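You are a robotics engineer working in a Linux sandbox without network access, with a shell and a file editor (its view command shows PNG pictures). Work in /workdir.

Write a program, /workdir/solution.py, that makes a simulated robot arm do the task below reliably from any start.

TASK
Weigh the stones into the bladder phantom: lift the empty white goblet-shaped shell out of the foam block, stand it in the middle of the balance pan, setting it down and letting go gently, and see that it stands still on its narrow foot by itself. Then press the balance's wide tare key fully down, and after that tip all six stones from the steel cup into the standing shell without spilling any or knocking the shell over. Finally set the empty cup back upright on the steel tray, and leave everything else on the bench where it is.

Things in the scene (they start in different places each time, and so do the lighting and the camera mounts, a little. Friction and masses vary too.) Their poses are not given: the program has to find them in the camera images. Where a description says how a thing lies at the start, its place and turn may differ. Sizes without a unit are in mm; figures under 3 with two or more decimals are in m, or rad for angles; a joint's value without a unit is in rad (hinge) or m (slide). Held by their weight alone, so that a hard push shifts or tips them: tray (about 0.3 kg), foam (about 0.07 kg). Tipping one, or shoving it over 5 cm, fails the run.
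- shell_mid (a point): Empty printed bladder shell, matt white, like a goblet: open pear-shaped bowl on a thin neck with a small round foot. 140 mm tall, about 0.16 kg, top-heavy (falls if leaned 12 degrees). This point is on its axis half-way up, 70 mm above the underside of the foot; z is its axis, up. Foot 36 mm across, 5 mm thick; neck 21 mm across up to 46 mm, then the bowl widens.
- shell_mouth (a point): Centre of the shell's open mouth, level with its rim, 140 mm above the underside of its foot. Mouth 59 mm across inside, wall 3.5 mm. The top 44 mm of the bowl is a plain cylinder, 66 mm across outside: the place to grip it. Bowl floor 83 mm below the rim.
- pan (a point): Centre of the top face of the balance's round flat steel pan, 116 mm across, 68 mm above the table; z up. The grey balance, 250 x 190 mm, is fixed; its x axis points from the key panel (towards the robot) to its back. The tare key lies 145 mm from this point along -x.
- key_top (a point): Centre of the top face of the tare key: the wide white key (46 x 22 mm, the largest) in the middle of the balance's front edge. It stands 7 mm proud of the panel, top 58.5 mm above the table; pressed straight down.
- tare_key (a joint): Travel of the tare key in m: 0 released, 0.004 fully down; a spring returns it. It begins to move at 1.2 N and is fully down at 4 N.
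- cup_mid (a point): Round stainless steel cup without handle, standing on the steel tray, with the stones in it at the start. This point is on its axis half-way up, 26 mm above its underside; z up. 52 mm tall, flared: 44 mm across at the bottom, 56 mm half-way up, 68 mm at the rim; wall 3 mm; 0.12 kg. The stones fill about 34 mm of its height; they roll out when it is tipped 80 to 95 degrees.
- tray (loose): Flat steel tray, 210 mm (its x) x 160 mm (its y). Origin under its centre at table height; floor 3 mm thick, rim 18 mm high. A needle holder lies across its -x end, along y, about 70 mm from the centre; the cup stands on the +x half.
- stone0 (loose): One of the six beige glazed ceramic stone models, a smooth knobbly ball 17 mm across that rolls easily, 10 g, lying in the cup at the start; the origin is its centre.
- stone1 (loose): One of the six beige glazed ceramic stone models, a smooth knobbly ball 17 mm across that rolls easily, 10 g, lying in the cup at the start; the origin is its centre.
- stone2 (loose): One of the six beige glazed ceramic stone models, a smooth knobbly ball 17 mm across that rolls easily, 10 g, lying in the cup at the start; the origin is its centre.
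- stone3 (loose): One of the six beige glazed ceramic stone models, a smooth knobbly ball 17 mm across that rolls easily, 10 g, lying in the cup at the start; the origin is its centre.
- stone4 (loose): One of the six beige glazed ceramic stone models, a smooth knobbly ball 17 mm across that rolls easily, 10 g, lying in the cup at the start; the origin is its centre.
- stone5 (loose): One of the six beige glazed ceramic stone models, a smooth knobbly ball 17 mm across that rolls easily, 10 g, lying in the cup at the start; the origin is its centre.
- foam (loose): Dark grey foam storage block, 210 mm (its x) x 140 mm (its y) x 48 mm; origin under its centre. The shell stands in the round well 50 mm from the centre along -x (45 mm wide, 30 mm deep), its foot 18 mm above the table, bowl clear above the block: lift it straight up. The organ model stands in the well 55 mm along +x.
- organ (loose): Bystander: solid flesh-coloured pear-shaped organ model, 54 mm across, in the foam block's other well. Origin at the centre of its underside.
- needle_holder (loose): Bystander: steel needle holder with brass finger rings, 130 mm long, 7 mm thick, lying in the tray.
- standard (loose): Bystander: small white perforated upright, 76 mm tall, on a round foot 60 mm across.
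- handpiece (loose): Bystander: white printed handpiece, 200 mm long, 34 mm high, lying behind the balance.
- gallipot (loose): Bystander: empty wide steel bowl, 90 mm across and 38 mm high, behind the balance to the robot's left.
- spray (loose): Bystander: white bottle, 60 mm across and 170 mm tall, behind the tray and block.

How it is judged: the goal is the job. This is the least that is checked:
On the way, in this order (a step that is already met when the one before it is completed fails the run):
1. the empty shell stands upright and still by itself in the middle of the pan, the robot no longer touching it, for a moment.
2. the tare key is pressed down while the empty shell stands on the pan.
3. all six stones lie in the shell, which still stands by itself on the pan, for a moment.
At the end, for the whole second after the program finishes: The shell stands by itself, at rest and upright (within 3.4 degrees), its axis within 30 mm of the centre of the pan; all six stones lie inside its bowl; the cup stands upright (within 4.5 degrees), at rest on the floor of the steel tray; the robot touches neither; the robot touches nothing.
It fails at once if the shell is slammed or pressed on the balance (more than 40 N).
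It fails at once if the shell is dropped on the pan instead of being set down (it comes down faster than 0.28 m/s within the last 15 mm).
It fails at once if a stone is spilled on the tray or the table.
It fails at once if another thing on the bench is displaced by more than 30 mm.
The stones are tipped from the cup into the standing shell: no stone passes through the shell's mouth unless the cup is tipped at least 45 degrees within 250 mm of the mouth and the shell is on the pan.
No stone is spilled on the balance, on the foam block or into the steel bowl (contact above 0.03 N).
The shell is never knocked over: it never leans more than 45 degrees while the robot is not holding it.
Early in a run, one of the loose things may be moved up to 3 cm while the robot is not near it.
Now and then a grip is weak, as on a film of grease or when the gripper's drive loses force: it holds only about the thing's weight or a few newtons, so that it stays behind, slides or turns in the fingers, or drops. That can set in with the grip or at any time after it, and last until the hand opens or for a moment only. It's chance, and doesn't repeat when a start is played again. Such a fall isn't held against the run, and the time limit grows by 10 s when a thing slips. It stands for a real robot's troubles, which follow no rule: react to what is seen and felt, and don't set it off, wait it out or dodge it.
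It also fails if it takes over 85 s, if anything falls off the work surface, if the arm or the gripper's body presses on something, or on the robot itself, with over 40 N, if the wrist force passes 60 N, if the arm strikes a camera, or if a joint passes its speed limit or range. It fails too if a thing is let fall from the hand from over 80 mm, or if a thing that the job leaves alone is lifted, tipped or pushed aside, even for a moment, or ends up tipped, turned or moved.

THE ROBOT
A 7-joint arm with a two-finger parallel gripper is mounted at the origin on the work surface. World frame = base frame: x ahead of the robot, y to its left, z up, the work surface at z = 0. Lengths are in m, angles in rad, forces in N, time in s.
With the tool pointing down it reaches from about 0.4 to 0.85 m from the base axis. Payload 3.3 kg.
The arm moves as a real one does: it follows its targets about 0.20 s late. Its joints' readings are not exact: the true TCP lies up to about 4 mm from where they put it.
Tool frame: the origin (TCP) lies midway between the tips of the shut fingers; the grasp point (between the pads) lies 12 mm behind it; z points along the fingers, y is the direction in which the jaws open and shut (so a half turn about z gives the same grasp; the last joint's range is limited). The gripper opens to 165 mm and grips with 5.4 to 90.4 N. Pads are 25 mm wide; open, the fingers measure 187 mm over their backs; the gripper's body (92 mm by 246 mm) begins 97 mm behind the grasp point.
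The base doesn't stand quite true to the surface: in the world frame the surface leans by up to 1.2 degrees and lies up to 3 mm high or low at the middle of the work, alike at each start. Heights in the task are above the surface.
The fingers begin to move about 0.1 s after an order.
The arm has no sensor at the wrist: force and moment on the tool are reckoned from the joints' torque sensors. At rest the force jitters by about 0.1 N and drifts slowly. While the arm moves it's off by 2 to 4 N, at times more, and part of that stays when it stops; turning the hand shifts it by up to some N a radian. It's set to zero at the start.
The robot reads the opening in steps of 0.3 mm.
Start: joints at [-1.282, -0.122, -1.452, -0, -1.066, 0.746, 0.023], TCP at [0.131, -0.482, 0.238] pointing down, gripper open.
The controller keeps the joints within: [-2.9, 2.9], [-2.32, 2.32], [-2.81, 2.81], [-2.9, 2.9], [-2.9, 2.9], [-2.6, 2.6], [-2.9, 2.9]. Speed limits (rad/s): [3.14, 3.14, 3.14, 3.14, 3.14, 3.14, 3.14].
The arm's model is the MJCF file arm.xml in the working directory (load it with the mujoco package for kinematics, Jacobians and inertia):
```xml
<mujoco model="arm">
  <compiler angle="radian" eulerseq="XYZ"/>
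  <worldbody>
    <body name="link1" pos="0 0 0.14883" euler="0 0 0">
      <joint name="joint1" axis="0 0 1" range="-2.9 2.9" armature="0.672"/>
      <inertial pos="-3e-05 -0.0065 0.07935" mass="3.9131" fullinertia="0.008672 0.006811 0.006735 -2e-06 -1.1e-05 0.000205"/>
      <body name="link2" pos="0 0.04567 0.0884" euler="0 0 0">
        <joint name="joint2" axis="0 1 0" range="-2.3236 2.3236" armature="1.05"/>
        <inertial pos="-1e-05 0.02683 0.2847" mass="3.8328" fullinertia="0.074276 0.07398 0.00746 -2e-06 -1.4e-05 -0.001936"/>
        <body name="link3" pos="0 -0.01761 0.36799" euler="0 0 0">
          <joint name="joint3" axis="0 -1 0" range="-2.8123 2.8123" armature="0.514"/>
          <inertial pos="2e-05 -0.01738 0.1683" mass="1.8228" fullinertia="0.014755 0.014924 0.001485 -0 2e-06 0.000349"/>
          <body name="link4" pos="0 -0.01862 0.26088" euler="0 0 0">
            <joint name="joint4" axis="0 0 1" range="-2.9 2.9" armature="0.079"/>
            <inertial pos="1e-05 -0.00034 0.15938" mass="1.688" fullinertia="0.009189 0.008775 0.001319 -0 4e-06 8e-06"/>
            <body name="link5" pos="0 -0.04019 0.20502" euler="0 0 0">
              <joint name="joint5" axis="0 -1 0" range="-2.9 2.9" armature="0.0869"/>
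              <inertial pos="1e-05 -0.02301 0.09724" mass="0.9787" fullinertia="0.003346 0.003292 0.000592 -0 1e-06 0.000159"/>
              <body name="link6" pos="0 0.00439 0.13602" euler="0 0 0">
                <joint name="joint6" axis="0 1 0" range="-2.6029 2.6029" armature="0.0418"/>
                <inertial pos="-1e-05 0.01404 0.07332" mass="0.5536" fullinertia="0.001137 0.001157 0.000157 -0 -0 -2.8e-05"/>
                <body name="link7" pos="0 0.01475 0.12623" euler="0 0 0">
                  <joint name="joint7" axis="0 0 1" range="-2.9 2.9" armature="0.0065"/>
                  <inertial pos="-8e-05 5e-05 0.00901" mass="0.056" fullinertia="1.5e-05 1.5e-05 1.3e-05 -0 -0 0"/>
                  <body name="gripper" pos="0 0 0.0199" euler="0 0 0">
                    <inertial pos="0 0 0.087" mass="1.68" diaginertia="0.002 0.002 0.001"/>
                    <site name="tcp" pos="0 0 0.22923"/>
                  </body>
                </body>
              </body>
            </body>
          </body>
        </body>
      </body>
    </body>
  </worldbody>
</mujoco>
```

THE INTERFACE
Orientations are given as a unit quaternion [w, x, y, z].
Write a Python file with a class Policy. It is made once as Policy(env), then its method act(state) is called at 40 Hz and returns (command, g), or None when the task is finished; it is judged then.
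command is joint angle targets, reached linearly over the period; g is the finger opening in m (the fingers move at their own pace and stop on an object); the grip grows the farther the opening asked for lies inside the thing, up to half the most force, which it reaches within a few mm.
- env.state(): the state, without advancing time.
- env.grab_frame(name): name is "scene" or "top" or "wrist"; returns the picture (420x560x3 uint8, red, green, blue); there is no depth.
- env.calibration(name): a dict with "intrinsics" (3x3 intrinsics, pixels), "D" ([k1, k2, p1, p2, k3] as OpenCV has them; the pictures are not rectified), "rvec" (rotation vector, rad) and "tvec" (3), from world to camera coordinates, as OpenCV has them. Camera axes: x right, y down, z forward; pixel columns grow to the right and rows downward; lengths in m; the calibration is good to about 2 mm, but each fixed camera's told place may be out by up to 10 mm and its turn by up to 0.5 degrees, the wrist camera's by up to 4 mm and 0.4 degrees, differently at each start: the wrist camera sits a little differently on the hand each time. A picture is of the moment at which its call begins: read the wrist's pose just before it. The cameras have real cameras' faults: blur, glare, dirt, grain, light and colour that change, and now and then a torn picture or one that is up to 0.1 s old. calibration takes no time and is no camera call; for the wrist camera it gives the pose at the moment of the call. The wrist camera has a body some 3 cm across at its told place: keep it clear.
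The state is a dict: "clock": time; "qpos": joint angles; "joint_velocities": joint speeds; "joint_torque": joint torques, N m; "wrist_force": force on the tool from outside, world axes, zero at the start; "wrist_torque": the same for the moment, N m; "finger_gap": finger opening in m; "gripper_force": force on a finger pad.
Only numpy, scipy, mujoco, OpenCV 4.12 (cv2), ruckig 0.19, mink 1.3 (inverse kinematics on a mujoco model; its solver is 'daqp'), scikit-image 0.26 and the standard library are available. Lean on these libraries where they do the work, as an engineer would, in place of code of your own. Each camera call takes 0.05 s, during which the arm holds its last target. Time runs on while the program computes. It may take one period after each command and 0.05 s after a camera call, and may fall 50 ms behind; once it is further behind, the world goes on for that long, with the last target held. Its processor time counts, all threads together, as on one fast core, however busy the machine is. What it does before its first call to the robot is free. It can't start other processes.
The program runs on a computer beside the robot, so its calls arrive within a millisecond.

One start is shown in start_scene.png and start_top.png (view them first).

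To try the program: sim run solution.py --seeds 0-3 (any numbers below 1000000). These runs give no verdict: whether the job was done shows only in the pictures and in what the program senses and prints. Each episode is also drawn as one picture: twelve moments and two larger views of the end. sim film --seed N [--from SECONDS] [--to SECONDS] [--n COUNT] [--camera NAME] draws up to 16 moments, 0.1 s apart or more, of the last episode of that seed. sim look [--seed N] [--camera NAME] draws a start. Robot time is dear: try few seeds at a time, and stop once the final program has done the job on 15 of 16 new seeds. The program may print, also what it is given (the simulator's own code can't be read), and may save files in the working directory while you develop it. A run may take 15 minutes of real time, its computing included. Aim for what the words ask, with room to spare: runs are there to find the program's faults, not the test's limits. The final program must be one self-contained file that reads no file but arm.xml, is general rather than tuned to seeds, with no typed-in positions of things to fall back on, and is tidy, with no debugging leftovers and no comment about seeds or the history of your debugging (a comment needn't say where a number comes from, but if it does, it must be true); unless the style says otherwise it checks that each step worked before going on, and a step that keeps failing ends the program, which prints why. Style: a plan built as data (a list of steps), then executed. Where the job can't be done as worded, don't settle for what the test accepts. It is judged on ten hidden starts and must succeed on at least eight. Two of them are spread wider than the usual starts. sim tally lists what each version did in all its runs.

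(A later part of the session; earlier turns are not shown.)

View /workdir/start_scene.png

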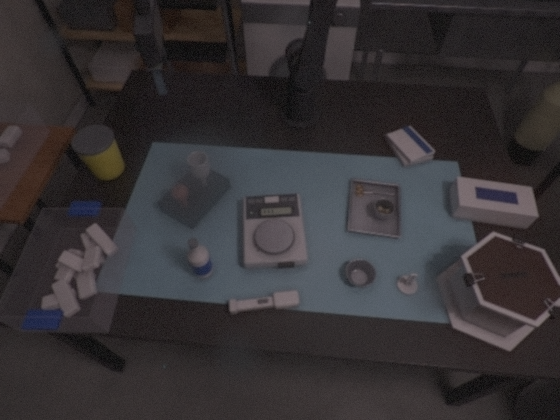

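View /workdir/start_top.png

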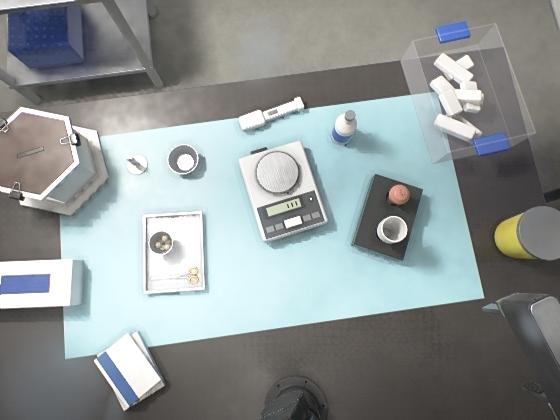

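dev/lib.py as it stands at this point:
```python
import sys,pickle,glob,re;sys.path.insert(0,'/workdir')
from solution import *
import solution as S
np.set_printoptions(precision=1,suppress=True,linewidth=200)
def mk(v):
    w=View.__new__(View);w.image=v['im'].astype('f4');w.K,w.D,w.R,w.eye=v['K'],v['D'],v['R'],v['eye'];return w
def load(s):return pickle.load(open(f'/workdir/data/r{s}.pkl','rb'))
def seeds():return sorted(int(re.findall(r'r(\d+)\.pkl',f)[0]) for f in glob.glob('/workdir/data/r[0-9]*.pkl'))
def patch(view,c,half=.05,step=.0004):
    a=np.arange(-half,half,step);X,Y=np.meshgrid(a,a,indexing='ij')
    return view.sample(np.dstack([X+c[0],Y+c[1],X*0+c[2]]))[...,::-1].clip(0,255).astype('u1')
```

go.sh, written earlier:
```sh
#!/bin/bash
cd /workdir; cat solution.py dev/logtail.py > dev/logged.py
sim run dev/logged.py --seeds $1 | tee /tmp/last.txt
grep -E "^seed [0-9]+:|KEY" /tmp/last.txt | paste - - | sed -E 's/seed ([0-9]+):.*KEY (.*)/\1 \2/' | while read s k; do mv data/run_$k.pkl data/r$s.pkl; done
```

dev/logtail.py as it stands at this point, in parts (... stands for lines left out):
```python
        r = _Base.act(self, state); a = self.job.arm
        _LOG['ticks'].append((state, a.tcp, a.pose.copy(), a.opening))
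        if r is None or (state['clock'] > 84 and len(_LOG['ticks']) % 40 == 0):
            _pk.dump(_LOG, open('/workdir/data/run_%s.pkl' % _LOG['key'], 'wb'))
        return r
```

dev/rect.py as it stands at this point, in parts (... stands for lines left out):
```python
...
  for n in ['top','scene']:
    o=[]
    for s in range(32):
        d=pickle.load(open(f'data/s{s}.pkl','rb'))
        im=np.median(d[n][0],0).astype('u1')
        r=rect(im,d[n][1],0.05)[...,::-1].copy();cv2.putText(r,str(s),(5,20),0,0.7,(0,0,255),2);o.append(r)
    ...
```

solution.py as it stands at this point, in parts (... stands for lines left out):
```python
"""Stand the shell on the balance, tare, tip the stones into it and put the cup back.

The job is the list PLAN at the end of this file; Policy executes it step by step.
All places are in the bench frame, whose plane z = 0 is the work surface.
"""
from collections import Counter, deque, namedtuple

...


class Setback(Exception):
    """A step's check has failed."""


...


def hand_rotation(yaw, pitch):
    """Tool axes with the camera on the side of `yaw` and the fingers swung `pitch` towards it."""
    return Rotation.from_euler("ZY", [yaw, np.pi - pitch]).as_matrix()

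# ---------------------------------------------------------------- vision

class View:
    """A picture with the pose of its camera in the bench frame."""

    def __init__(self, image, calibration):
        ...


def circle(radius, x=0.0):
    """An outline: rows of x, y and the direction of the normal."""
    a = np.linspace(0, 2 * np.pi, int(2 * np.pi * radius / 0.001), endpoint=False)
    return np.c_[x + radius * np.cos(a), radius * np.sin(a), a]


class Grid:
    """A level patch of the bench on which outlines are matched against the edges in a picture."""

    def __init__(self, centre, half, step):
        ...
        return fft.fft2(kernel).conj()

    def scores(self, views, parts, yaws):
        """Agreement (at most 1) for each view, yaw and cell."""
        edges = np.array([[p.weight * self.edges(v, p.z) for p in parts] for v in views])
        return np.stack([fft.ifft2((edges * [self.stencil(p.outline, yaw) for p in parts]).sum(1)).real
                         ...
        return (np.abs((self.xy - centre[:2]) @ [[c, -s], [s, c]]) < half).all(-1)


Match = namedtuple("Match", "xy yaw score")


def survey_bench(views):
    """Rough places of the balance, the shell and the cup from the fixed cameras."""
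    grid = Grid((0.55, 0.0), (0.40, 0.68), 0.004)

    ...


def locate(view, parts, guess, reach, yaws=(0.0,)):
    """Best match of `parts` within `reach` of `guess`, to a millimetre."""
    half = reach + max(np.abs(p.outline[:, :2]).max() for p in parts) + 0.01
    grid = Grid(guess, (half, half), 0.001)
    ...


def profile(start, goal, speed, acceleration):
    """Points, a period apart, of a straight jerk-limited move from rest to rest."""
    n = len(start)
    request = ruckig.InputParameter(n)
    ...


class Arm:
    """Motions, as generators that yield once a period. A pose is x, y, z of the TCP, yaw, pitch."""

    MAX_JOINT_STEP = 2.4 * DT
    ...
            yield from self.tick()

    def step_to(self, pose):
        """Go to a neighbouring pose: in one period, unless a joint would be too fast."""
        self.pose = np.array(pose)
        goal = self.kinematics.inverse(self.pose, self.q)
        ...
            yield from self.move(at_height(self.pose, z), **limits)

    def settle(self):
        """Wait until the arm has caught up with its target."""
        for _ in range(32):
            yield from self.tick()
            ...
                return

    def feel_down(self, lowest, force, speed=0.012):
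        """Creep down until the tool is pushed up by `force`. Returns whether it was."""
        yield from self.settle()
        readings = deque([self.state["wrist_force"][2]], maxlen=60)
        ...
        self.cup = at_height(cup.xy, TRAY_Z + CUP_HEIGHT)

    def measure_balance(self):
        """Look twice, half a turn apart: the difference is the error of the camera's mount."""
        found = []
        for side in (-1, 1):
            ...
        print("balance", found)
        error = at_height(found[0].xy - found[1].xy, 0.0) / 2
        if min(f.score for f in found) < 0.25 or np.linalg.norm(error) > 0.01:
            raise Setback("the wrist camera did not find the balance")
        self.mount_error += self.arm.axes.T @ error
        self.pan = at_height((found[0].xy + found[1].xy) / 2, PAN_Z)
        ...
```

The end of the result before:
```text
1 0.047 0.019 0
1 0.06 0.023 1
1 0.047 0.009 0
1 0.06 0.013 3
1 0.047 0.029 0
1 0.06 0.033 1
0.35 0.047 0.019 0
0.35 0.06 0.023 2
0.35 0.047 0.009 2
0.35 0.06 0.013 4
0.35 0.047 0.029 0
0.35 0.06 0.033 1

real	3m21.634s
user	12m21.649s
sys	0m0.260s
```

```bash
cd /workdir; cat > dev/t.py <<'E'
from lib import *
o=[]
for s in [2,3,10]:
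    V=[v for v in load(s)['views']]
    pts=[]
    for v in V:
        if not(v['cam']!='wrist' or 6<v['t']<12.5):continue
        im=v['im'].astype(float)+3;m=((im[...,0]/im[...,1]>1.25)&(im[...,0]/im[...,2]>1.3)&(im[...,1]/im[...,2]<1.35)&(im[...,0]>50)).astype('u1')
        n,l,st,c=cv2.connectedComponentsWithStats(m)
        if v['cam']=='wrist' and n>1:i=1+st[1:,4].argmax();pts.append((v,c[i]))
    from scipy.optimize import least_squares
    r=least_squares(lambda p:np.concatenate([mk(v).project(p)-c for v,c in pts]),[.5,.3,.1]);print(s,r.x*1e3,r.fun)
    v=[v for v in V if v['cam']=='scene'][0];w=mk(v);im=cv2.resize(cv2.normalize(v['im'][...,::-1].copy(),None,0,400,cv2.NORM_MINMAX),None,fx=6,fy=6,interpolation=cv2.INTER_CUBIC)
    for z in [.05,.1,.125,.15,.175]:
        u=(w.project(np.r_[r.x[:2],z])*6+3).astype(int);cv2.circle(im,tuple(u),3,(0,255,0),-1)
    o.append(im[u[1]-150:u[1]+350,u[0]-250:u[0]+250])
cv2.imwrite('/tmp/a.png',np.hstack(o))
E
python dev/t.py; sim film --seed 2 --from 36 --to 39 --n 4 --camera scene
```

View /tmp/a.png

```text
2 [600.7 184.8  96.2] [-0.5  0.2  0.3 -0.1  0.2 -0.1]
3 [587.5 431.2  45.9] [ 6.  -3.  -5.7  2.   0.8  0.8]
10 [457.8 284.4  88.2] [-0.5 -0.1 -0.3  0.3  0.9 -0.3]
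picture: /workdir/pics/part_1_2.png
```

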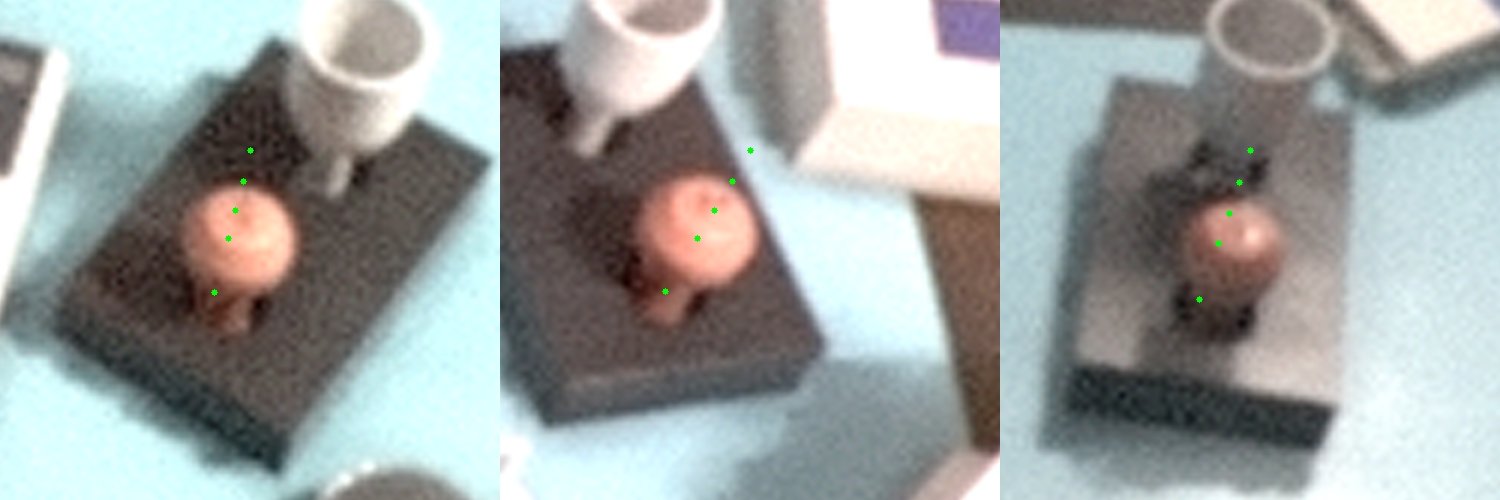

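```bash
cd /workdir; cp solution.py dev/v1.py; cat > solution.py <<'E'
"""Stand the shell on the balance, tare, tip the stones into it and put the cup back.

The job is the list PLAN near the end of this file; Policy executes it step by step.
All places are in the bench frame, whose plane z = 0 is the work surface.
"""
from collections import Counter, deque, namedtuple

import cv2
import mink
import mujoco
import numpy as np
import ruckig
from scipy import fft
from scipy.spatial.transform import Rotation

cv2.setNumThreads(1)

DT = 0.025
UP = np.array([0.0, 0.0, 1.0])

# The bench frame in the base frame, measured by touching the surface with the fingertips.
BENCH_TURN = Rotation.from_rotvec([0.0094, 0.0154, 0.0]).as_matrix()
BENCH_ORIGIN = np.array([0.0, 0.0, 0.0097])

# Sizes of the things.
PAN_Z, KEY_Z, KEY_OFFSET, KEY_TRAVEL = 0.068, 0.0585, 0.145, 0.004
SHELL_HEIGHT, SHELL_RADIUS, WELL_Z = 0.140, 0.033, 0.018
CUP_HEIGHT, CUP_RADIUS, TRAY_Z = 0.052, 0.034, 0.003

# How they are handled.
OPEN = 0.10                   # finger opening around the shell and the cup
TRAVEL_Z = 0.24               # the fingertips clear everything on the bench
SHELL_CARRY_Z = 0.16          # the shell's foot clears the organ model
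SHELL_DEPTH = 0.034           # the fingertips reach this far past the shell's rim
CUP_DEPTH = 0.026             # and this far past the middle of the cup's rim
CUP_PITCH = np.radians(30)    # the hand leans back on the upright cup, to end level in the pour
POUR_YAW = np.radians(105)    # the cup tips to the left, where the hand meets nothing tall
SAFE_TIP, FULL_TIP = np.radians([55, 118])
POUR_BACK = 0.021             # the cup turns about the middle of its rim, this far short of the mouth,
POUR_HIGH = 0.070             # this far above it up to SAFE_TIP, clear even if it swings upright,
POUR_LOW = 0.045              # and this far above it while the stones roll
TOUCH_FORCE, KEY_FORCE, FIRM_GRIP = 4.0, 9.0, 35.0
ATTEMPTS = 3


class Setback(Exception):
    """A step's check has failed."""


def require(condition, otherwise):
    if not condition:
        raise Setback(otherwise)


def heading(yaw):
    return np.array([np.cos(yaw), np.sin(yaw), 0.0])


def bearing(point):
    return np.arctan2(point[1], point[0])


def at_height(point, z):
    return np.array([point[0], point[1], z])


def apart(a, b):
    """Level distance between two points."""
    return np.hypot(a[0] - b[0], a[1] - b[1])


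def hand_rotation(yaw, pitch):
    """Tool axes with the camera on the side of `yaw` and the fingers swung `pitch` towards it."""
    return Rotation.from_euler("ZY", [yaw, np.pi - pitch]).as_matrix()


def cup_pose(rim, yaw, pitch):
    """The pose of the hand that has the middle of the cup's rim at `rim`."""
    return np.r_[rim + CUP_DEPTH * hand_rotation(yaw, pitch)[:, 2], yaw, pitch]


# ---------------------------------------------------------------- vision

class View:
    """A picture with the pose of its camera in the bench frame."""

    def __init__(self, image, calibration):
        self.image = np.asarray(image, np.float32)
        self.K = np.asarray(calibration["intrinsics"], float)
        self.D = np.asarray(calibration["D"], float)
        turn = Rotation.from_rotvec(np.ravel(calibration["rvec"])).as_matrix()
        self.R = turn @ BENCH_TURN
        self.eye = BENCH_TURN.T @ (-turn.T @ np.ravel(calibration["tvec"]) - BENCH_ORIGIN)

    def project(self, points):
        """Pixels of an array of points; much faster than cv2.projectPoints with its Jacobian."""
        p = (points - self.eye) @ self.R.T
        depth = np.maximum(p[..., 2], 1e-3)
        x, y = p[..., 0] / depth, p[..., 1] / depth
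        k1, k2, p1, p2, k3 = self.D
        r2 = np.minimum(x * x + y * y, 1.5)
        s = 1 + r2 * (k1 + r2 * (k2 + r2 * k3))
        u = x * s + 2 * p1 * x * y + p2 * (r2 + 2 * x * x)
        v = y * s + 2 * p2 * x * y + p1 * (r2 + 2 * y * y)
        return np.stack([u * self.K[0, 0] + self.K[0, 2], v * self.K[1, 1] + self.K[1, 2]], -1)

    def sample(self, points):
        return cv2.remap(self.image, self.project(points).astype(np.float32), None,
                         cv2.INTER_LINEAR, borderMode=cv2.BORDER_REPLICATE)


def edge_field(image, order):
    """Edges as complex numbers of size up to 1, whatever the light.

    Order 1 gives the direction in which the picture brightens. Order 2 gives twice the
    direction of any change of colour, so it does not matter which side is the brighter.
    """
    image = cv2.GaussianBlur(image, (0, 0), 0.7)
    gradient = cv2.Sobel(image, -1, 0, 1) + 1j * cv2.Sobel(image, -1, 1, 0)
    power = (gradient.real ** 2 + gradient.imag ** 2).mean(-1)
    scale = power + 0.5 * cv2.blur(power, (15, 15)) + 4 * np.median(power) + 0.3
    return (gradient ** order).mean(-1) / scale ** (order / 2)


def circle(radius, x=0.0):
    """An outline: rows of x, y and the direction of the normal."""
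    a = np.linspace(0, 2 * np.pi, int(2 * np.pi * radius / 0.001), endpoint=False)
    return np.c_[x + radius * np.cos(a), radius * np.sin(a), a]


def box(length, width, x=0.0):
    u = np.arange(-length / 2 + 0.002, length / 2 - 0.0015, 0.001)
    v = np.arange(-width / 2 + 0.002, width / 2 - 0.0015, 0.001)
    return np.vstack([np.c_[x + u, 0 * u + s * width / 2, 0 * u + np.pi / 2] for s in (-1, 1)]
                     + [np.c_[0 * v + x + s * length / 2, v, 0 * v] for s in (-1, 1)])


# A thing's look is a list of level outlines. Of order 1, a positive weight means brighter outside.
Part = namedtuple("Part", "z outline weight order", defaults=[2])
Match = namedtuple("Match", "xy yaw score")

BALANCE = [Part(PAN_Z, circle(0.058), 0.35), Part(KEY_Z, box(0.022, 0.046, -KEY_OFFSET), 0.15),
           Part(0.052, box(0.090, 0.170, -0.122), 0.25), Part(0.052, box(0.250, 0.190, -0.050), 0.25)]
FOAM = [Part(0.048, box(0.210, 0.140), 0.6), Part(WELL_Z + SHELL_HEIGHT, circle(0.032, -0.050), 0.4)]
TRAY = [Part(0.018, box(0.208, 0.158), 1.0)]
CUP = [Part(TRAY_Z + CUP_HEIGHT, circle(0.033), 1.0)]
RIMS = {"shell": [(0.029, 0.5), (0.033, -0.5)], "cup": [(0.030, 0.75), (0.034, -0.25)]}  # radius, weight


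class Grid:
    """A level patch of the bench on which outlines are matched against the edges in a picture."""

    def __init__(self, centre, half, step):
        self.step = step
        self.shape = tuple(fft.next_fast_len(int(2 * h / step)) for h in half)
        index = np.stack(np.meshgrid(*map(np.arange, self.shape), indexing="ij"), -1)
        self.xy = np.asarray(centre[:2]) + (index - np.array(self.shape) // 2) * step

    def flatten(self, view, z):
        return view.sample(np.dstack([self.xy, np.full(self.shape, z)]))

    def stencil(self, part, yaw):
        c, s = np.cos(yaw), np.sin(yaw)
        cell = np.rint(part.outline[:, :2] @ [[c, s], [-s, c]] / self.step).astype(int) % self.shape
        kernel = np.zeros(self.shape, np.complex64)
        np.add.at(kernel, tuple(cell.T), np.exp(1j * part.order * (part.outline[:, 2] + yaw)))
        return fft.fft2(kernel).conj() * (part.weight / len(cell))

    def scores(self, views, parts, yaws):
        """Agreement (at most 1) for each view, yaw and cell."""
        edges = fft.fft2(np.array([[edge_field(self.flatten(v, p.z), p.order) for p in parts] for v in views]))
        return np.stack([fft.ifft2((edges * [self.stencil(p, yaw) for p in parts]).sum(1)).real
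                         for yaw in yaws], 1)

    def best(self, scores, yaws, allowed):
        scores = scores * allowed
        i = np.unravel_index(scores.argmax(), scores.shape)
        return Match(self.xy[i[1:]], yaws[i[0]], scores[i])

    def near(self, point, distance):
        return np.linalg.norm(self.xy - point[:2], axis=-1) < distance

    def inside(self, centre, yaw, half):
        c, s = np.cos(yaw), np.sin(yaw)
        return (np.abs((self.xy - centre[:2]) @ [[c, -s], [s, c]]) < half).all(-1)


def survey_bench(views):
    """Rough places of the balance, the shell and the cup from the fixed cameras."""
    grid = Grid((0.55, 0.0), (0.40, 0.68), 0.004)

    def spread(maps, cells):
        return np.array([cv2.dilate(m, np.ones((cells, cells), np.uint8)) for m in maps])

    def vote(parts, yaws):
        # The cameras disagree by a centimetre or two; the first one settles the place.
        scores = grid.scores(views, parts, yaws)
        return (sum(spread(s, 7) for s in scores) + 0.2 * scores[0]) / (len(views) + 0.2)

    yaws = np.radians(np.arange(-88, 90, 4))
    balance = grid.best(vote(BALANCE, yaws), yaws, True)
    free = ~grid.inside(balance.xy - 0.05 * heading(balance.yaw)[:2], balance.yaw, (0.17, 0.14))
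    foam = grid.best(vote(FOAM, yaws), yaws, free)
    free &= ~grid.near(foam.xy, 0.13)
    cups = vote(CUP, [0.0])
    tray = grid.best(0.6 * vote(TRAY, yaws) + 0.4 * spread(cups, 31), yaws, free)
    cup = grid.best(cups, [0.0], grid.inside(tray.xy, tray.yaw, (0.09, 0.065)))
    shell = foam._replace(xy=foam.xy - 0.05 * heading(foam.yaw)[:2])
    return balance, shell, cup


def locate(view, parts, guess, reach, yaws=(0.0,)):
    """Best match of `parts` within `reach` of `guess`, to a millimetre."""
    extent = np.max([np.abs(p.outline[:, :2]).max(0) for p in parts], 0)
    grid = Grid(guess, (reach + extent.max() + 0.01,) * 2, 0.001)
    return grid.best(grid.scores([view], parts, yaws)[0], yaws, grid.near(guess, reach))


def stones_within(view, rim):
    """Whether anything seen through a rim is yellower than the rim itself."""
    grid = Grid(rim, (0.04, 0.04), 0.001)
    flat = cv2.GaussianBlur(grid.flatten(view, rim[2]), (0, 0), 2) + 5
    yellow = np.log(flat[..., 0] / flat[..., 2])
    band = grid.near(rim, 0.033) & ~grid.near(rim, 0.029)
    return yellow[grid.near(rim, 0.018)].max() - np.median(yellow[band]) > 0.07


def held_rim_scores(view, tcp, axes, turns):
    """How well the rim of the held cup is seen if it has turned back in the fingers by each of `turns`.

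    Only the arcs that neither the finger nor the bracket on the hand can hide are used.
    """
    field = edge_field(view.image, 2)
    arc = np.radians(np.r_[-66:-15:4, 18:67:4])[:, None, None] + [[0.0], [0.02]]
    shifts = np.mgrid[-6:7, -2:3, -4:9:4].reshape(3, -1).T * 0.001
    centres = (shifts - CUP_DEPTH * UP)[:, None, None]
    scores = []
    for turn in turns:
        to_lip = np.array([-np.cos(CUP_PITCH + turn), 0.0, np.sin(CUP_PITCH + turn)])
        ring = np.sin(arc) * to_lip + np.cos(arc) * [0.0, 1.0, 0.0]
        pixels = view.project(np.array([centres + r * ring for r in (0.0305, 0.0335)]) @ axes.T + tcp)
        column, row = np.moveaxis(np.rint(pixels[..., 0, :]).astype(int), -1, 0)
        tangent = (pixels[..., 1, :] - pixels[..., 0, :]) @ [1j, 1]
        agreement = -(field[row, column] * (tangent.conj() / np.abs(tangent)) ** 2).real
        scores.append(agreement.mean((0, 2)).max())
    return np.array(scores)


# ---------------------------------------------------------------- the arm

class Kinematics:
    POSTURE = np.array([0.0, 0.0, -1.3, 0.0, -1.0, 0.8, 0.0])

    def __init__(self):
        self.model = mujoco.MjModel.from_xml_path("arm.xml")
        self.data = mujoco.MjData(self.model)
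        self.config = mink.Configuration(self.model)
        self.tool = mink.FrameTask("tcp", "site", position_cost=1.0, orientation_cost=0.5)
        self.posture = mink.PostureTask(self.model, cost=np.array([1, 1, 1, 1, 1, 1, 0.3]) * 2e-3)
        self.posture.set_target(self.POSTURE)
        self.limits = [mink.ConfigurationLimit(self.model, min_distance_from_limits=0.08)]

    def forward(self, q):
        self.data.qpos[:] = q
        mujoco.mj_kinematics(self.model, self.data)
        return (BENCH_TURN.T @ (self.data.site_xpos[0] - BENCH_ORIGIN),
                BENCH_TURN.T @ self.data.site_xmat[0].reshape(3, 3))

    def inverse(self, pose, q):
        self.config.update(q)
        turn = mink.SO3.from_matrix(BENCH_TURN @ hand_rotation(*pose[3:]))
        self.tool.set_target(mink.SE3.from_rotation_and_translation(turn, BENCH_TURN @ pose[:3] + BENCH_ORIGIN))
        for _ in range(2):
            step = mink.solve_ik(self.config, [self.tool, self.posture], 1.0, "daqp",
                                 damping=1e-4, limits=self.limits)
            self.config.integrate_inplace(step, 1.0)
        return self.config.q


def profile(start, goal, speed, acceleration):
    """Points, a period apart, of a straight jerk-limited move from rest to rest."""
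    n = len(start)
    request = ruckig.InputParameter(n)
    request.current_position, request.target_position = start, goal
    request.max_velocity, request.max_acceleration = speed, acceleration
    request.max_jerk = 8 * np.asarray(acceleration)
    request.synchronization = ruckig.Synchronization.Phase
    path = ruckig.Trajectory(n)
    ruckig.Ruckig(n).calculate(request, path)
    return [np.array(path.at_time(min(t, path.duration))[0]) for t in np.arange(DT, path.duration + DT, DT)]


class Arm:
    """Motions, as generators that yield once a period. A pose is x, y, z of the TCP, yaw, pitch."""

    MAX_JOINT_STEP = 2.4 * DT
    BRAKING_TIME = 0.25

    def __init__(self):
        self.kinematics = Kinematics()
        self.state = self.tcp = self.axes = self.q = self.pose = None
        self.opening = OPEN
        self.held_gap = None      # finger gap on the thing that is held
        self.weakened = False     # the grip has given way at some time since it was taken
        self.lost_at = None       # where the TCP was when the thing left the fingers

    def sense(self, state):
        self.state = state
        self.tcp, self.axes = self.kinematics.forward(state["qpos"])
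        if self.q is None:
            self.q = np.array(state["qpos"])
            self.pose = np.r_[self.tcp, bearing(-self.axes[:, 0]), 0.0]
        if self.held_gap is not None:
            closed_by = self.held_gap - state["finger_gap"]
            self.weakened |= state["gripper_force"] < FIRM_GRIP or abs(closed_by) > 0.0025
            if closed_by > 0.007 and self.lost_at is None:
                self.lost_at = self.tcp

    def wait(self, seconds):
        for _ in range(round(seconds / DT)):
            yield

    def step_to(self, pose):
        """Go to a neighbouring pose: in one period, unless a joint would be too fast."""
        self.pose = np.array(pose)
        goal = self.kinematics.inverse(self.pose, self.q)
        periods = max(1, int(np.ceil(np.abs(goal - self.q).max() / self.MAX_JOINT_STEP)))
        for self.q in np.linspace(self.q, goal, periods + 1)[1:]:
            yield

    def follow(self, poses, firm=False):
        """Go through `poses`; with `firm`, brake along them and give up if the grip gives way."""
        poses = np.array([self.pose, *poses])
        index, rate = 0.0, 1.0
        while index < len(poses) - 1 and rate > 0:
            index += rate
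            yield from self.step_to([np.interp(index, np.arange(len(poses)), column) for column in poses.T])
            if firm and self.weakened:
                rate -= DT / self.BRAKING_TIME
        require(not (firm and self.weakened), "the grip gave way")

    def move(self, goal, speed=0.55, acceleration=1.4, firm=False):
        """Straight move to a pose; what `goal` leaves out of it stays as it is."""
        goal = np.r_[goal, self.pose[len(goal):]]
        yield from self.follow(profile(self.pose, goal, [speed] * 3 + [2.0, 1.2], [acceleration] * 3 + [5.0, 3.0]), firm)

    def rise(self, z, **options):
        if self.pose[2] < z:
            yield from self.move(at_height(self.pose, z), **options)

    def settle(self):
        """Wait until the arm has caught up with its target."""
        for _ in range(28):
            yield
            if (np.linalg.norm(self.tcp - self.pose[:3]) < 0.0015
                    and np.abs(self.state["joint_velocities"]).max() < 0.025):
                return

    def feel_down(self, lowest, force, speed):
        """Creep down until the tool is pushed up by `force`. Returns whether it was."""
        yield from self.settle()
        readings = deque([self.state["wrist_force"][2]], maxlen=60)
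        while self.pose[2] > lowest:
            yield from self.step_to(self.pose - np.r_[speed * DT * UP, 0, 0])
            if self.state["wrist_force"][2] - np.median(readings) > force:
                yield from self.step_to(np.r_[at_height(self.pose, self.tcp[2]), self.pose[3:]])
                return True
            readings.append(self.state["wrist_force"][2])
        return False

    def set_fingers(self, opening, speed):
        for self.opening in np.linspace(self.opening, opening, int(abs(opening - self.opening) / speed / DT) + 2):
            yield

    def grip(self, width):
        yield from self.settle()
        yield from self.set_fingers(width - 0.014, 0.07)
        yield from self.wait(0.3)
        require(-0.007 < self.state["finger_gap"] - width < 0.003, "the fingers did not close on it")
        require(self.state["gripper_force"] > FIRM_GRIP, "the grip is weak")
        self.held_gap = self.state["finger_gap"]

    def release(self):
        """Ease the grip off slowly, then open."""
        self.held_gap, self.weakened, self.lost_at = None, False, None
        gap = self.state["finger_gap"]
        self.opening = max(self.opening, gap - 0.004)
        yield from self.set_fingers(gap + 0.005, 0.025)
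        yield from self.set_fingers(OPEN, 0.1)
        yield from self.wait(0.15)


# ---------------------------------------------------------------- the steps

class Job:
    """The steps of the plan and what they have found out. Shell and cup are the middles of their rims."""

    def __init__(self, env):
        self.env = env
        self.arm = Arm()
        self.camera_offset = None         # told place of the wrist camera in the tool frame
        self.mount_error = np.zeros(3)    # and how far from it the camera really is
        self.pan = self.balance_yaw = self.shell = self.cup = self.cup_home = self.cup_yaw = None
        self.poured = self.cup_emptied = False

    def photograph(self, camera):
        """Median of three frames, which drops a torn or stale one."""
        calibration = self.env.calibration(camera)
        a, b, c = (self.env.grab_frame(camera) for _ in range(3))
        view = View(np.maximum(np.minimum(a, b), np.minimum(np.maximum(a, b), c)), calibration)
        if camera == "wrist":
            if self.camera_offset is None:
                self.camera_offset = self.arm.axes.T @ (view.eye - self.arm.tcp)
            view.eye = view.eye + self.arm.axes @ self.mount_error
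        return view

    def look_down_on(self, point, yaw, z=TRAVEL_Z):
        """Picture from straight above `point`, where the hand hides nothing and heights matter little."""
        above = at_height(point, z) - hand_rotation(yaw, 0.0)[:, :2] @ self.camera_offset[:2]
        yield from self.arm.rise(z - 0.015)
        yield from self.arm.move([*above, yaw, 0.0])
        yield from self.arm.settle()
        return self.photograph("wrist")

    def find_rim(self, name, guess, yaw):
        """The middle of an upright rim near `guess`, and whether stones lie below it."""
        parts = [Part(guess[2], circle(radius), weight, 1) for radius, weight in RIMS[name]]
        for _ in range(2):
            view = yield from self.look_down_on(guess, yaw)
            match = locate(view, parts, guess, 0.06)
            require(match.score > 0.38, f"the {name} is not seen standing upright")
            centred, guess = apart(match.xy, guess) < 0.025, at_height(match.xy, guess[2])
            if centred:
                break
        return guess, stones_within(view, guess)

    def survey(self):
        yield from self.arm.wait(0.1)
        self.photograph("wrist")
        balance, shell, cup = survey_bench([self.photograph("top"), self.photograph("scene")])
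        require(min(balance.score, shell.score, cup.score) > 0.25, "balance, shell and cup were not all found")
        self.pan, self.balance_yaw = at_height(balance.xy, PAN_Z), balance.yaw
        self.shell = at_height(shell.xy, WELL_Z + SHELL_HEIGHT)
        self.cup = at_height(cup.xy, TRAY_Z + CUP_HEIGHT)

    def measure_balance(self):
        """Look twice, half a turn apart: the difference is the error of the camera's mount."""
        found = []
        for side in (-1, 1):
            view = yield from self.look_down_on(self.pan - 0.02 * heading(self.balance_yaw),
                                                self.balance_yaw + side * np.pi / 2, 0.22)
            found.append(locate(view, BALANCE[:3], self.pan, 0.035, self.balance_yaw + np.radians(np.arange(-6, 7))))
        error = at_height(found[0].xy - found[1].xy, 0.0) / 2
        require(min(f.score for f in found) > 0.25 and np.linalg.norm(error) < 0.01,
                "the wrist camera did not find the balance")
        self.mount_error += self.arm.axes.T @ error
        self.pan = at_height((found[0].xy + found[1].xy) / 2, PAN_Z)
        self.balance_yaw = (found[0].yaw + found[1].yaw) / 2

    def let_go(self):
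        """Open the fingers and draw them back along themselves."""
        yield from self.arm.release()
        yield from self.arm.move(self.arm.pose[:3] - 0.06 * self.arm.axes[:, 2], speed=0.2)

    def grip_shell(self):
        arm = self.arm
        self.shell, _ = yield from self.find_rim("shell", self.shell, bearing(self.shell))
        yield from arm.move(self.shell + 0.03 * UP)
        yield from arm.move(self.shell - SHELL_DEPTH * UP, speed=0.2)
        yield from arm.grip(2 * SHELL_RADIUS)

    def raise_shell(self):
        """Begin the lift; with its foot still in the well the shell can be put back if the grip gives way."""
        yield from self.arm.move(self.shell + (0.015 - SHELL_DEPTH) * UP, speed=0.1, acceleration=0.5, firm=True)
        yield from self.arm.settle()
        require(not self.arm.weakened, "the grip gave way")

    def lower_shell(self):
        yield from self.arm.feel_down(self.shell[2] - SHELL_DEPTH - 0.003, TOUCH_FORCE, 0.018)
        yield from self.let_go()

    def carry_shell(self):
        """Once out of the well the nearest safe place is the pan, so a weak grip does not stop this."""
        arm, z = self.arm, SHELL_CARRY_Z + SHELL_HEIGHT - SHELL_DEPTH
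        yield from arm.rise(z, speed=0.25, acceleration=0.7)
        if arm.lost_at is None:
            yield from arm.move([*at_height(self.pan, z), self.balance_yaw], speed=0.35, acceleration=0.8)
        require(arm.lost_at is None, "the shell slid out of the fingers")

    def stand_shell(self):
        """Creep down from where the foot would touch had the shell slid to the very tips."""
        arm = self.arm
        self.shell = self.pan + SHELL_HEIGHT * UP
        yield from arm.move(self.shell - 0.002 * UP, speed=0.15, acceleration=0.6)
        touched = yield from arm.feel_down(self.shell[2] - SHELL_DEPTH - 0.008, TOUCH_FORCE, 0.018)
        require(touched or arm.weakened or arm.tcp[2] < self.shell[2] - SHELL_DEPTH, "the shell did not reach the pan")
        yield from self.let_go()

    def see_shell_stand(self):
        first, _ = yield from self.find_rim("shell", self.shell, self.balance_yaw)
        yield from self.arm.wait(0.3)
        self.shell, _ = yield from self.find_rim("shell", first, self.balance_yaw)
        require(apart(first, self.shell) < 0.0025, "the shell is still rocking")

    def see_shell_centred(self):
        yield
        require(apart(self.shell, self.pan) < 0.012, "the shell is not in the middle of the pan")

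    def tare(self):
        arm = self.arm
        key = at_height(self.pan - KEY_OFFSET * heading(self.balance_yaw), KEY_Z)
        yield from arm.move([*at_height(key, TRAVEL_Z), self.balance_yaw])
        arm.opening = 0.0
        yield from arm.move(key + 0.006 * UP, speed=0.3)
        pressed = yield from arm.feel_down(KEY_Z - KEY_TRAVEL - 0.006, KEY_FORCE, 0.012)
        yield from arm.wait(0.3)
        travel = KEY_Z - arm.tcp[2]
        yield from arm.rise(TRAVEL_Z)
        arm.opening = OPEN
        require(pressed and abs(travel - KEY_TRAVEL) < 0.002, "the key was not felt to reach its stop")

    def approach_yaw(self, rim):
        """The hand leans towards the robot, turned aside if its wide body would come near the shell."""
        def room(yaw):
            ahead, aside = (self.shell - rim) @ np.c_[heading(yaw), heading(yaw + np.pi / 2)]
            return np.hypot(max(ahead - 0.02, -0.15 - ahead, 0.0), max(abs(aside) - 0.123, 0.0)) - SHELL_RADIUS

        return max(bearing(rim) + np.radians([0, -15, 15, -30, 30, -45, 45]), key=lambda yaw: min(room(yaw), 0.035))

    def grip_cup(self):
        arm = self.arm
        self.cup_yaw = self.approach_yaw(self.cup)
        self.cup, stones = yield from self.find_rim("cup", self.cup, self.cup_yaw)
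        self.cup_emptied = self.poured and not stones
        if self.cup_home is None:
            self.cup_home = self.cup
        pose = cup_pose(self.cup, self.cup_yaw, CUP_PITCH)
        yield from arm.move(cup_pose(self.cup + 0.05 * UP - 0.029 * heading(self.cup_yaw), *pose[3:]))
        yield from arm.move(pose, speed=0.2)
        yield from arm.grip(2 * CUP_RADIUS)

    def pour_pose(self, tip):
        height = np.interp(tip, [SAFE_TIP, SAFE_TIP + 0.3], [POUR_HIGH, POUR_LOW])
        return cup_pose(self.shell - POUR_BACK * heading(POUR_YAW) + height * UP, POUR_YAW, CUP_PITCH - tip)

    def tip_cup(self, goal, speed):
        tips = profile([CUP_PITCH - self.arm.pose[4]], [goal], [speed], [2.0])
        yield from self.arm.follow([self.pour_pose(tip) for tip, in tips], firm=True)

    def cup_turn(self):
        """How far the cup has turned back in the fingers; small turns cannot be told from none."""
        yield from self.arm.settle()
        turns = np.radians(np.arange(0, 71, 10))
        scores = held_rim_scores(self.photograph("wrist"), self.arm.tcp, self.arm.axes, turns)
        print("turn", scores)
        return turns[scores.argmax()] if scores.max() > scores[:3].max() + 0.1 else 0.0

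    def carry_cup(self):
        start = self.pour_pose(0.0) + np.r_[0.015 * UP, 0, 0]
        yield from self.arm.rise(start[2], speed=0.3, acceleration=0.8, firm=True)
        yield from self.arm.move(start, speed=0.35, acceleration=0.8, firm=True)

    def tilt_cup(self):
        """Tip as far as no stone leaves, and see that the cup has gone along with the hand."""
        yield from self.arm.move(self.pour_pose(SAFE_TIP), speed=0.1, acceleration=0.5, firm=True)
        require((yield from self.cup_turn()) == 0.0, "the cup has turned in the fingers")

    def pour(self):
        yield from self.tip_cup(FULL_TIP, 0.27)
        yield from self.arm.wait(0.7)
        self.poured = True

    def return_cup(self):
        """Right the cup, carry it to its place on the tray and creep down until it stands there."""
        arm, yaw = self.arm, self.approach_yaw(self.cup_home)
        self.cup = self.cup_home
        if arm.lost_at is None and apart(arm.pose, self.cup_home) > 0.03:
            rim = arm.pose[:3] - CUP_DEPTH * hand_rotation(*arm.pose[3:])[:, 2]
            rim[2] = self.shell[2] + POUR_HIGH + 0.015
            yield from arm.move(cup_pose(rim, *arm.pose[3:]), speed=0.2)
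            yield from arm.move(cup_pose(rim, arm.pose[3], CUP_PITCH))
            yield from arm.move(cup_pose(at_height(self.cup_home, rim[2]), yaw, CUP_PITCH), speed=0.45, acceleration=1.0)
        if arm.lost_at is None:
            turn = (yield from self.cup_turn()) if arm.pose[2] > TRAVEL_Z else 0.0
            pose = cup_pose(self.cup_home, yaw, max(CUP_PITCH - turn, 0.0))
            yield from arm.move(np.r_[at_height(pose, min(arm.pose[2], pose[2] + CUP_DEPTH)), pose[3:]],
                                speed=0.3, acceleration=0.8)
            yield from arm.feel_down(pose[2] - 0.005, TOUCH_FORCE, 0.018)
        if arm.lost_at is not None:
            self.cup = at_height(arm.lost_at, self.cup_home[2])
        yield from self.let_go()

    def see_cup_stand(self):
        self.cup, stones = yield from self.find_rim("cup", self.cup, self.approach_yaw(self.cup))
        require(not stones, "stones are left in the cup")
        require(apart(self.cup, self.cup_home) < 0.025, "the cup is not in its place on the tray")

    def see_stones_in_shell(self):
        self.shell, stones = yield from self.find_rim("shell", self.shell, self.balance_yaw)
        require(apart(self.shell, self.pan) < 0.02, "the shell has left the middle of the pan")
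        require(stones, "no stones are seen in the shell")


# ---------------------------------------------------------------- the plan

# If a step's check fails, `recover` is done and the plan goes on at `resume` (or at the same step).
# A step is left out while the job's flag named by `unless` is set.
Step = namedtuple("Step", "name action recover resume unless", defaults=[None, None, None])

PLAN = [
    Step("survey the bench", Job.survey),
    Step("measure the balance", Job.measure_balance),
    Step("grip the shell", Job.grip_shell, Job.let_go),
    Step("raise the shell", Job.raise_shell, Job.lower_shell, "grip the shell"),
    Step("carry the shell to the pan", Job.carry_shell, Job.let_go, "grip the shell"),
    Step("stand the shell", Job.stand_shell),
    Step("see the shell stand still", Job.see_shell_stand),
    Step("see the shell in the middle", Job.see_shell_centred, None, "grip the shell"),
    Step("press the tare key", Job.tare),
    Step("grip the cup", Job.grip_cup, Job.let_go),
    Step("carry the cup to the shell", Job.carry_cup, Job.return_cup, "grip the cup", "cup_emptied"),
    Step("tilt the cup", Job.tilt_cup, Job.return_cup, "grip the cup", "cup_emptied"),
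    Step("pour the stones", Job.pour, Job.return_cup, "grip the cup", "cup_emptied"),
    Step("put the cup back", Job.return_cup),
    Step("see the cup stand empty", Job.see_cup_stand, None, "grip the cup"),
    Step("see the stones in the shell", Job.see_stones_in_shell),
]


def execute(plan, job):
    names = [step.name for step in plan]
    failures = Counter()
    index = 0
    while index < len(plan):
        step = plan[index]
        try:
            if not (step.unless and getattr(job, step.unless)):
                yield from step.action(job)
            index += 1
        except Setback as setback:
            failures[step.name] += 1
            print(f"{job.arm.state['clock']:.1f} s, {step.name}: {setback}")
            if step.recover:
                yield from step.recover(job)
            if failures[step.name] == ATTEMPTS:
                print(f"Stopped: '{step.name}' has failed {ATTEMPTS} times, last because {setback}.")
                return
            index = names.index(step.resume or step.name)
    print("Done: the stones are in the shell on the balance and the cup is back on the tray.")


class Policy:
    def __init__(self, env):
        self.job = Job(env)
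        self.progress = execute(PLAN, self.job)

    def act(self, state):
        arm = self.job.arm
        arm.sense(state)
        try:
            next(self.progress)
        except StopIteration:
            return None
        return arm.q, arm.opening
E
cat > dev/logtail.py <<'E'

import pickle as _pk, sys as _sys
np.set_printoptions(precision=2, suppress=True, linewidth=200)
_Base = Policy
_photo = Job.photograph
_LOG = {'ticks': [], 'views': [], 'steps': [], 'notes': []}
def _ph(self, camera):
    v = _photo(self, camera)
    f = _sys._getframe(1); names = []
    while f is not None and len(names) < 4:
        names.append(f.f_code.co_name); f = f.f_back
    _LOG['views'].append(dict(cam=camera, who=names, t=self.arm.state['clock'], im=v.image.astype('u1'), K=v.K, D=v.D, R=v.R, eye=v.eye, tcp=self.arm.tcp, axes=self.arm.axes,
        job={k: np.copy(x) for k, x in vars(self).items() if isinstance(x, (np.ndarray, float))}))
    return v
Job.photograph = _ph
_feel = Arm.feel_down
def _fd(self, lowest, force, speed):
    r = yield from _feel(self, lowest, force, speed)
    _LOG['notes'].append('touch %s %.1f' % (r, self.tcp[2] * 1e3)); return r
Arm.feel_down = _fd
_loc = locate
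def locate(view, parts, guess, *a):
    m = _loc(view, parts, guess, *a); _LOG['notes'].append('%.2f/%.0f' % (m.score, apart(m.xy, guess) * 1e3)); return m
def _wrap(step):
    def f(job):
        _LOG['steps'].append((step.name, job.arm.state['clock'])); yield from step.action(job)
    return step._replace(action=f)
PLAN[:] = [_wrap(s) for s in PLAN]
def _inject(policy, state, command): return command
def _spoof(policy, state): return state
#INJECT
class Policy(_Base):
    def act(self, state):
        if not _LOG['ticks']:
            c = self.job.env.calibration('top'); _LOG['key'] = '%.5f' % abs(c['rvec'][0] + c['tvec'][1]); print('KEY', _LOG['key'])
        r = _Base.act(self, _spoof(self, state)); a = self.job.arm
        _LOG['ticks'].append((state, a.tcp, a.pose.copy(), a.opening))
        if r is None:
            _LOG['end'] = [self.job.env.grab_frame(n) for n in ('top', 'scene')]
            print(' '.join('%.1f' % t for n, t in _LOG['steps'])); print(' | '.join(_LOG['notes']))
        if r is None or (state['clock'] > 84 and len(_LOG['ticks']) % 40 == 0):
            _pk.dump(_LOG, open('/workdir/data/run_%s.pkl' % _LOG['key'], 'wb'))
        return r if r is None else _inject(self, state, r)
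E
sed -i 's#cat solution.py dev/logtail.py > dev/logged.py#cat solution.py dev/logtail.py | sed "/^\#INJECT/r ${2:-/dev/null}" > dev/logged.py#' dev/go.sh; cat dev/go.sh
cat > dev/t.py <<'E'
from lib import *
import time
np.set_printoptions(precision=2)
for s in range(32):
    d=pickle.load(open(f'data/s{s}.pkl','rb'));t=time.time()
    r=survey_bench([View(np.median(d[n][0],0),d[n][1]) for n in('top','scene')]);print(s,*['%s %.2f'%(m.xy,m.score) for m in r],round(time.time()-t,2))
for s in seeds():
    V=[v for v in load(s)['views'] if v['cam']=='wrist']
    for v in V[10:14]:print(s,held_rim_scores(mk(v),v['tcp'],v['axes'],np.radians(np.arange(0,71,10))))
E
python dev/t.py
```

```text
#!/bin/bash
cd /workdir; cat solution.py dev/logtail.py | sed "/^#INJECT/r ${2:-/dev/null}" > dev/logged.py
sim run dev/logged.py --seeds $1 | tee /tmp/last.txt
grep -E "^seed [0-9]+:|KEY" /tmp/last.txt | paste - - | sed -E 's/seed ([0-9]+):.*KEY (.*)/\1 \2/' | while read s k; do mv data/run_$k.pkl data/r$s.pkl; done
0 [ 0.62 -0.03] 0.60 [0.52 0.33] 0.62 [ 0.61 -0.36] 0.52 0.59
1 [0.61 0.07] 0.62 [0.37 0.27] 0.61 [ 0.42 -0.36] 0.44 0.54
2 [ 0.61 -0.03] 0.60 [0.52 0.24] 0.60 [ 0.45 -0.4 ] 0.46 0.54
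3 [ 0.59 -0.03] 0.60 [0.47 0.4 ] 0.49 [ 0.47 -0.35] 0.44 0.51
4 [ 0.63 -0.  ] 0.64 [0.4  0.31] 0.59 [ 0.57 -0.29] 0.62 0.49
5 [0.63 0.03] 0.62 [ 0.39 -0.3 ] 0.63 [0.42 0.3 ] 0.50 0.5
6 [ 0.61 -0.02] 0.65 [ 0.34 -0.31] 0.62 [0.62 0.3 ] 0.60 0.51
7 [0.61 0.03] 0.61 [0.42 0.31] 0.52 [ 0.46 -0.42] 0.44 0.52
8 [0.61 0.05] 0.64 [ 0.51 -0.29] 0.62 [0.56 0.4 ] 0.45 0.51
9 [ 0.64 -0.01] 0.58 [ 0.43 -0.32] 0.55 [0.59 0.26] 0.50 0.5
10 [ 0.63 -0.03] 0.59 [0.35 0.3 ] 0.55 [ 0.41 -0.24] 0.56 0.5
11 [ 0.58 -0.01] 0.55 [ 0.42 -0.31] 0.60 [0.51 0.23] 0.53 0.51
12 [0.6  0.04] 0.61 [0.48 0.33] 0.61 [ 0.49 -0.17] 0.52 0.51
13 [0.64 0.04] 0.63 [0.41 0.32] 0.48 [ 0.53 -0.2 ] 0.58 0.5
14 [0.63 0.01] 0.60 [ 0.42 -0.32] 0.48 [0.5  0.22] 0.47 0.49
15 [0.62 0.03] 0.60 [ 0.45 -0.3 ] 0.53 [0.46 0.4 ] 0.47 0.52
16 [ 0.61 -0.02] 0.58 [0.39 0.39] 0.50 [ 0.5  -0.26] 0.48 0.51
17 [ 0.63 -0.03] 0.57 [ 0.44 -0.38] 0.58 [0.55 0.4 ] 0.55 0.49
18 [0.61 0.02] 0.58 [ 0.36 -0.27] 0.66 [0.53 0.44] 0.40 0.5
19 [0.61 0.04] 0.63 [ 0.42 -0.27] 0.58 [0.54 0.44] 0.50 0.51
20 [ 0.6  -0.01] 0.68 [ 0.47 -0.38] 0.58 [0.48 0.36] 0.43 0.51
21 [0.63 0.01] 0.60 [ 0.56 -0.27] 0.52 [0.59 0.4 ] 0.50 0.52
22 [ 0.6  -0.03] 0.60 [ 0.34 -0.37] 0.53 [0.56 0.24] 0.61 0.51
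23 [ 0.62 -0.  ] 0.65 [0.44 0.38] 0.54 [ 0.42 -0.42] 0.45 0.5
24 [0.59 0.  ] 0.62 [0.5  0.33] 0.63 [ 0.43 -0.22] 0.50 0.5
25 [ 0.58 -0.06] 0.55 [0.37 0.2 ] 0.60 [ 0.44 -0.38] 0.42 0.56
26 [ 0.61 -0.02] 0.59 [ 0.37 -0.23] 0.56 [0.49 0.28] 0.60 0.54
27 [ 0.63 -0.02] 0.59 [0.53 0.44] 0.56 [ 0.46 -0.28] 0.44 0.54
28 [0.63 0.04] 0.61 [0.36 0.32] 0.53 [ 0.52 -0.23] 0.58 0.52
29 [ 0.59 -0.01] 0.58 [0.44 0.26] 0.57 [ 0.43 -0.32] 0.50 0.5
30 [ 0.59 -0.01] 0.58 [ 0.33 -0.3 ] 0.60 [0.61 0.32] 0.54 0.5
31 [ 0.64 -0.04] 0.70 [0.49 0.18] 0.68 [ 0.5  -0.32] 0.53 0.48
0 [0.44 0.43 0.42 0.4  0.33 0.25 0.14 0.03]
0 [0.56 0.51 0.46 0.42 0.31 0.31 0.2  0.05]
0 [ 0.64  0.61  0.51  0.46  0.45  0.28  0.12 -0.03]
0 [ 0.5   0.48  0.43  0.42  0.36  0.3   0.19 -0.02]
1 [ 0.54  0.49  0.52  0.41  0.36  0.27  0.12 -0.03]
1 [ 0.52  0.5   0.41  0.34  0.26  0.22  0.1  -0.01]
1 [0.62 0.6  0.49 0.44 0.36 0.19 0.15 0.16]
1 [ 0.4   0.42  0.41  0.38  0.35  0.23  0.17 -0.04]
2 [0.51 0.51 0.47 0.36 0.26 0.18 0.1  0.01]
2 [0.57 0.59 0.46 0.4  0.33 0.27 0.11 0.07]
2 [0.59 0.56 0.43 0.34 0.26 0.33 0.08 0.05]
2 [ 0.44  0.42  0.41  0.44  0.35  0.3   0.15 -0.06]
3 [0.59 0.53 0.5  0.5  0.34 0.28 0.21 0.09]
3 [0.64 0.58 0.48 0.51 0.4  0.3  0.26 0.14]
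3 [0.6  0.55 0.44 0.44 0.34 0.31 0.11 0.06]
3 [0.51 0.46 0.39 0.41 0.35 0.22 0.14 0.01]
4 [0.55 0.53 0.45 0.37 0.3  0.22 0.18 0.15]
4 [0.38 0.37 0.36 0.35 0.34 0.2  0.16 0.04]
4 [0.45 0.45 0.42 0.4  0.36 0.29 0.14 0.03]
4 [ 0.43  0.43  0.36  0.39  0.34  0.25  0.17 -0.03]
5 [0.55 0.55 0.43 0.47 0.44 0.29 0.16 0.07]
5 [0.47 0.46 0.36 0.44 0.43 0.29 0.26 0.16]
5 [0.54 0.52 0.55 0.47 0.38 0.4  0.23 0.11]
5 [0.44 0.43 0.42 0.36 0.34 0.28 0.16 0.  ]
10 [0.44 0.41 0.4  0.44 0.29 0.26 0.16 0.21]
10 [0.49 0.49 0.41 0.36 0.34 0.22 0.16 0.09]
10 [0.57 0.58 0.49 0.46 0.38 0.29 0.1  0.11]
10 [ 0.4   0.4   0.35  0.3   0.3   0.22  0.15 -0.07]
```

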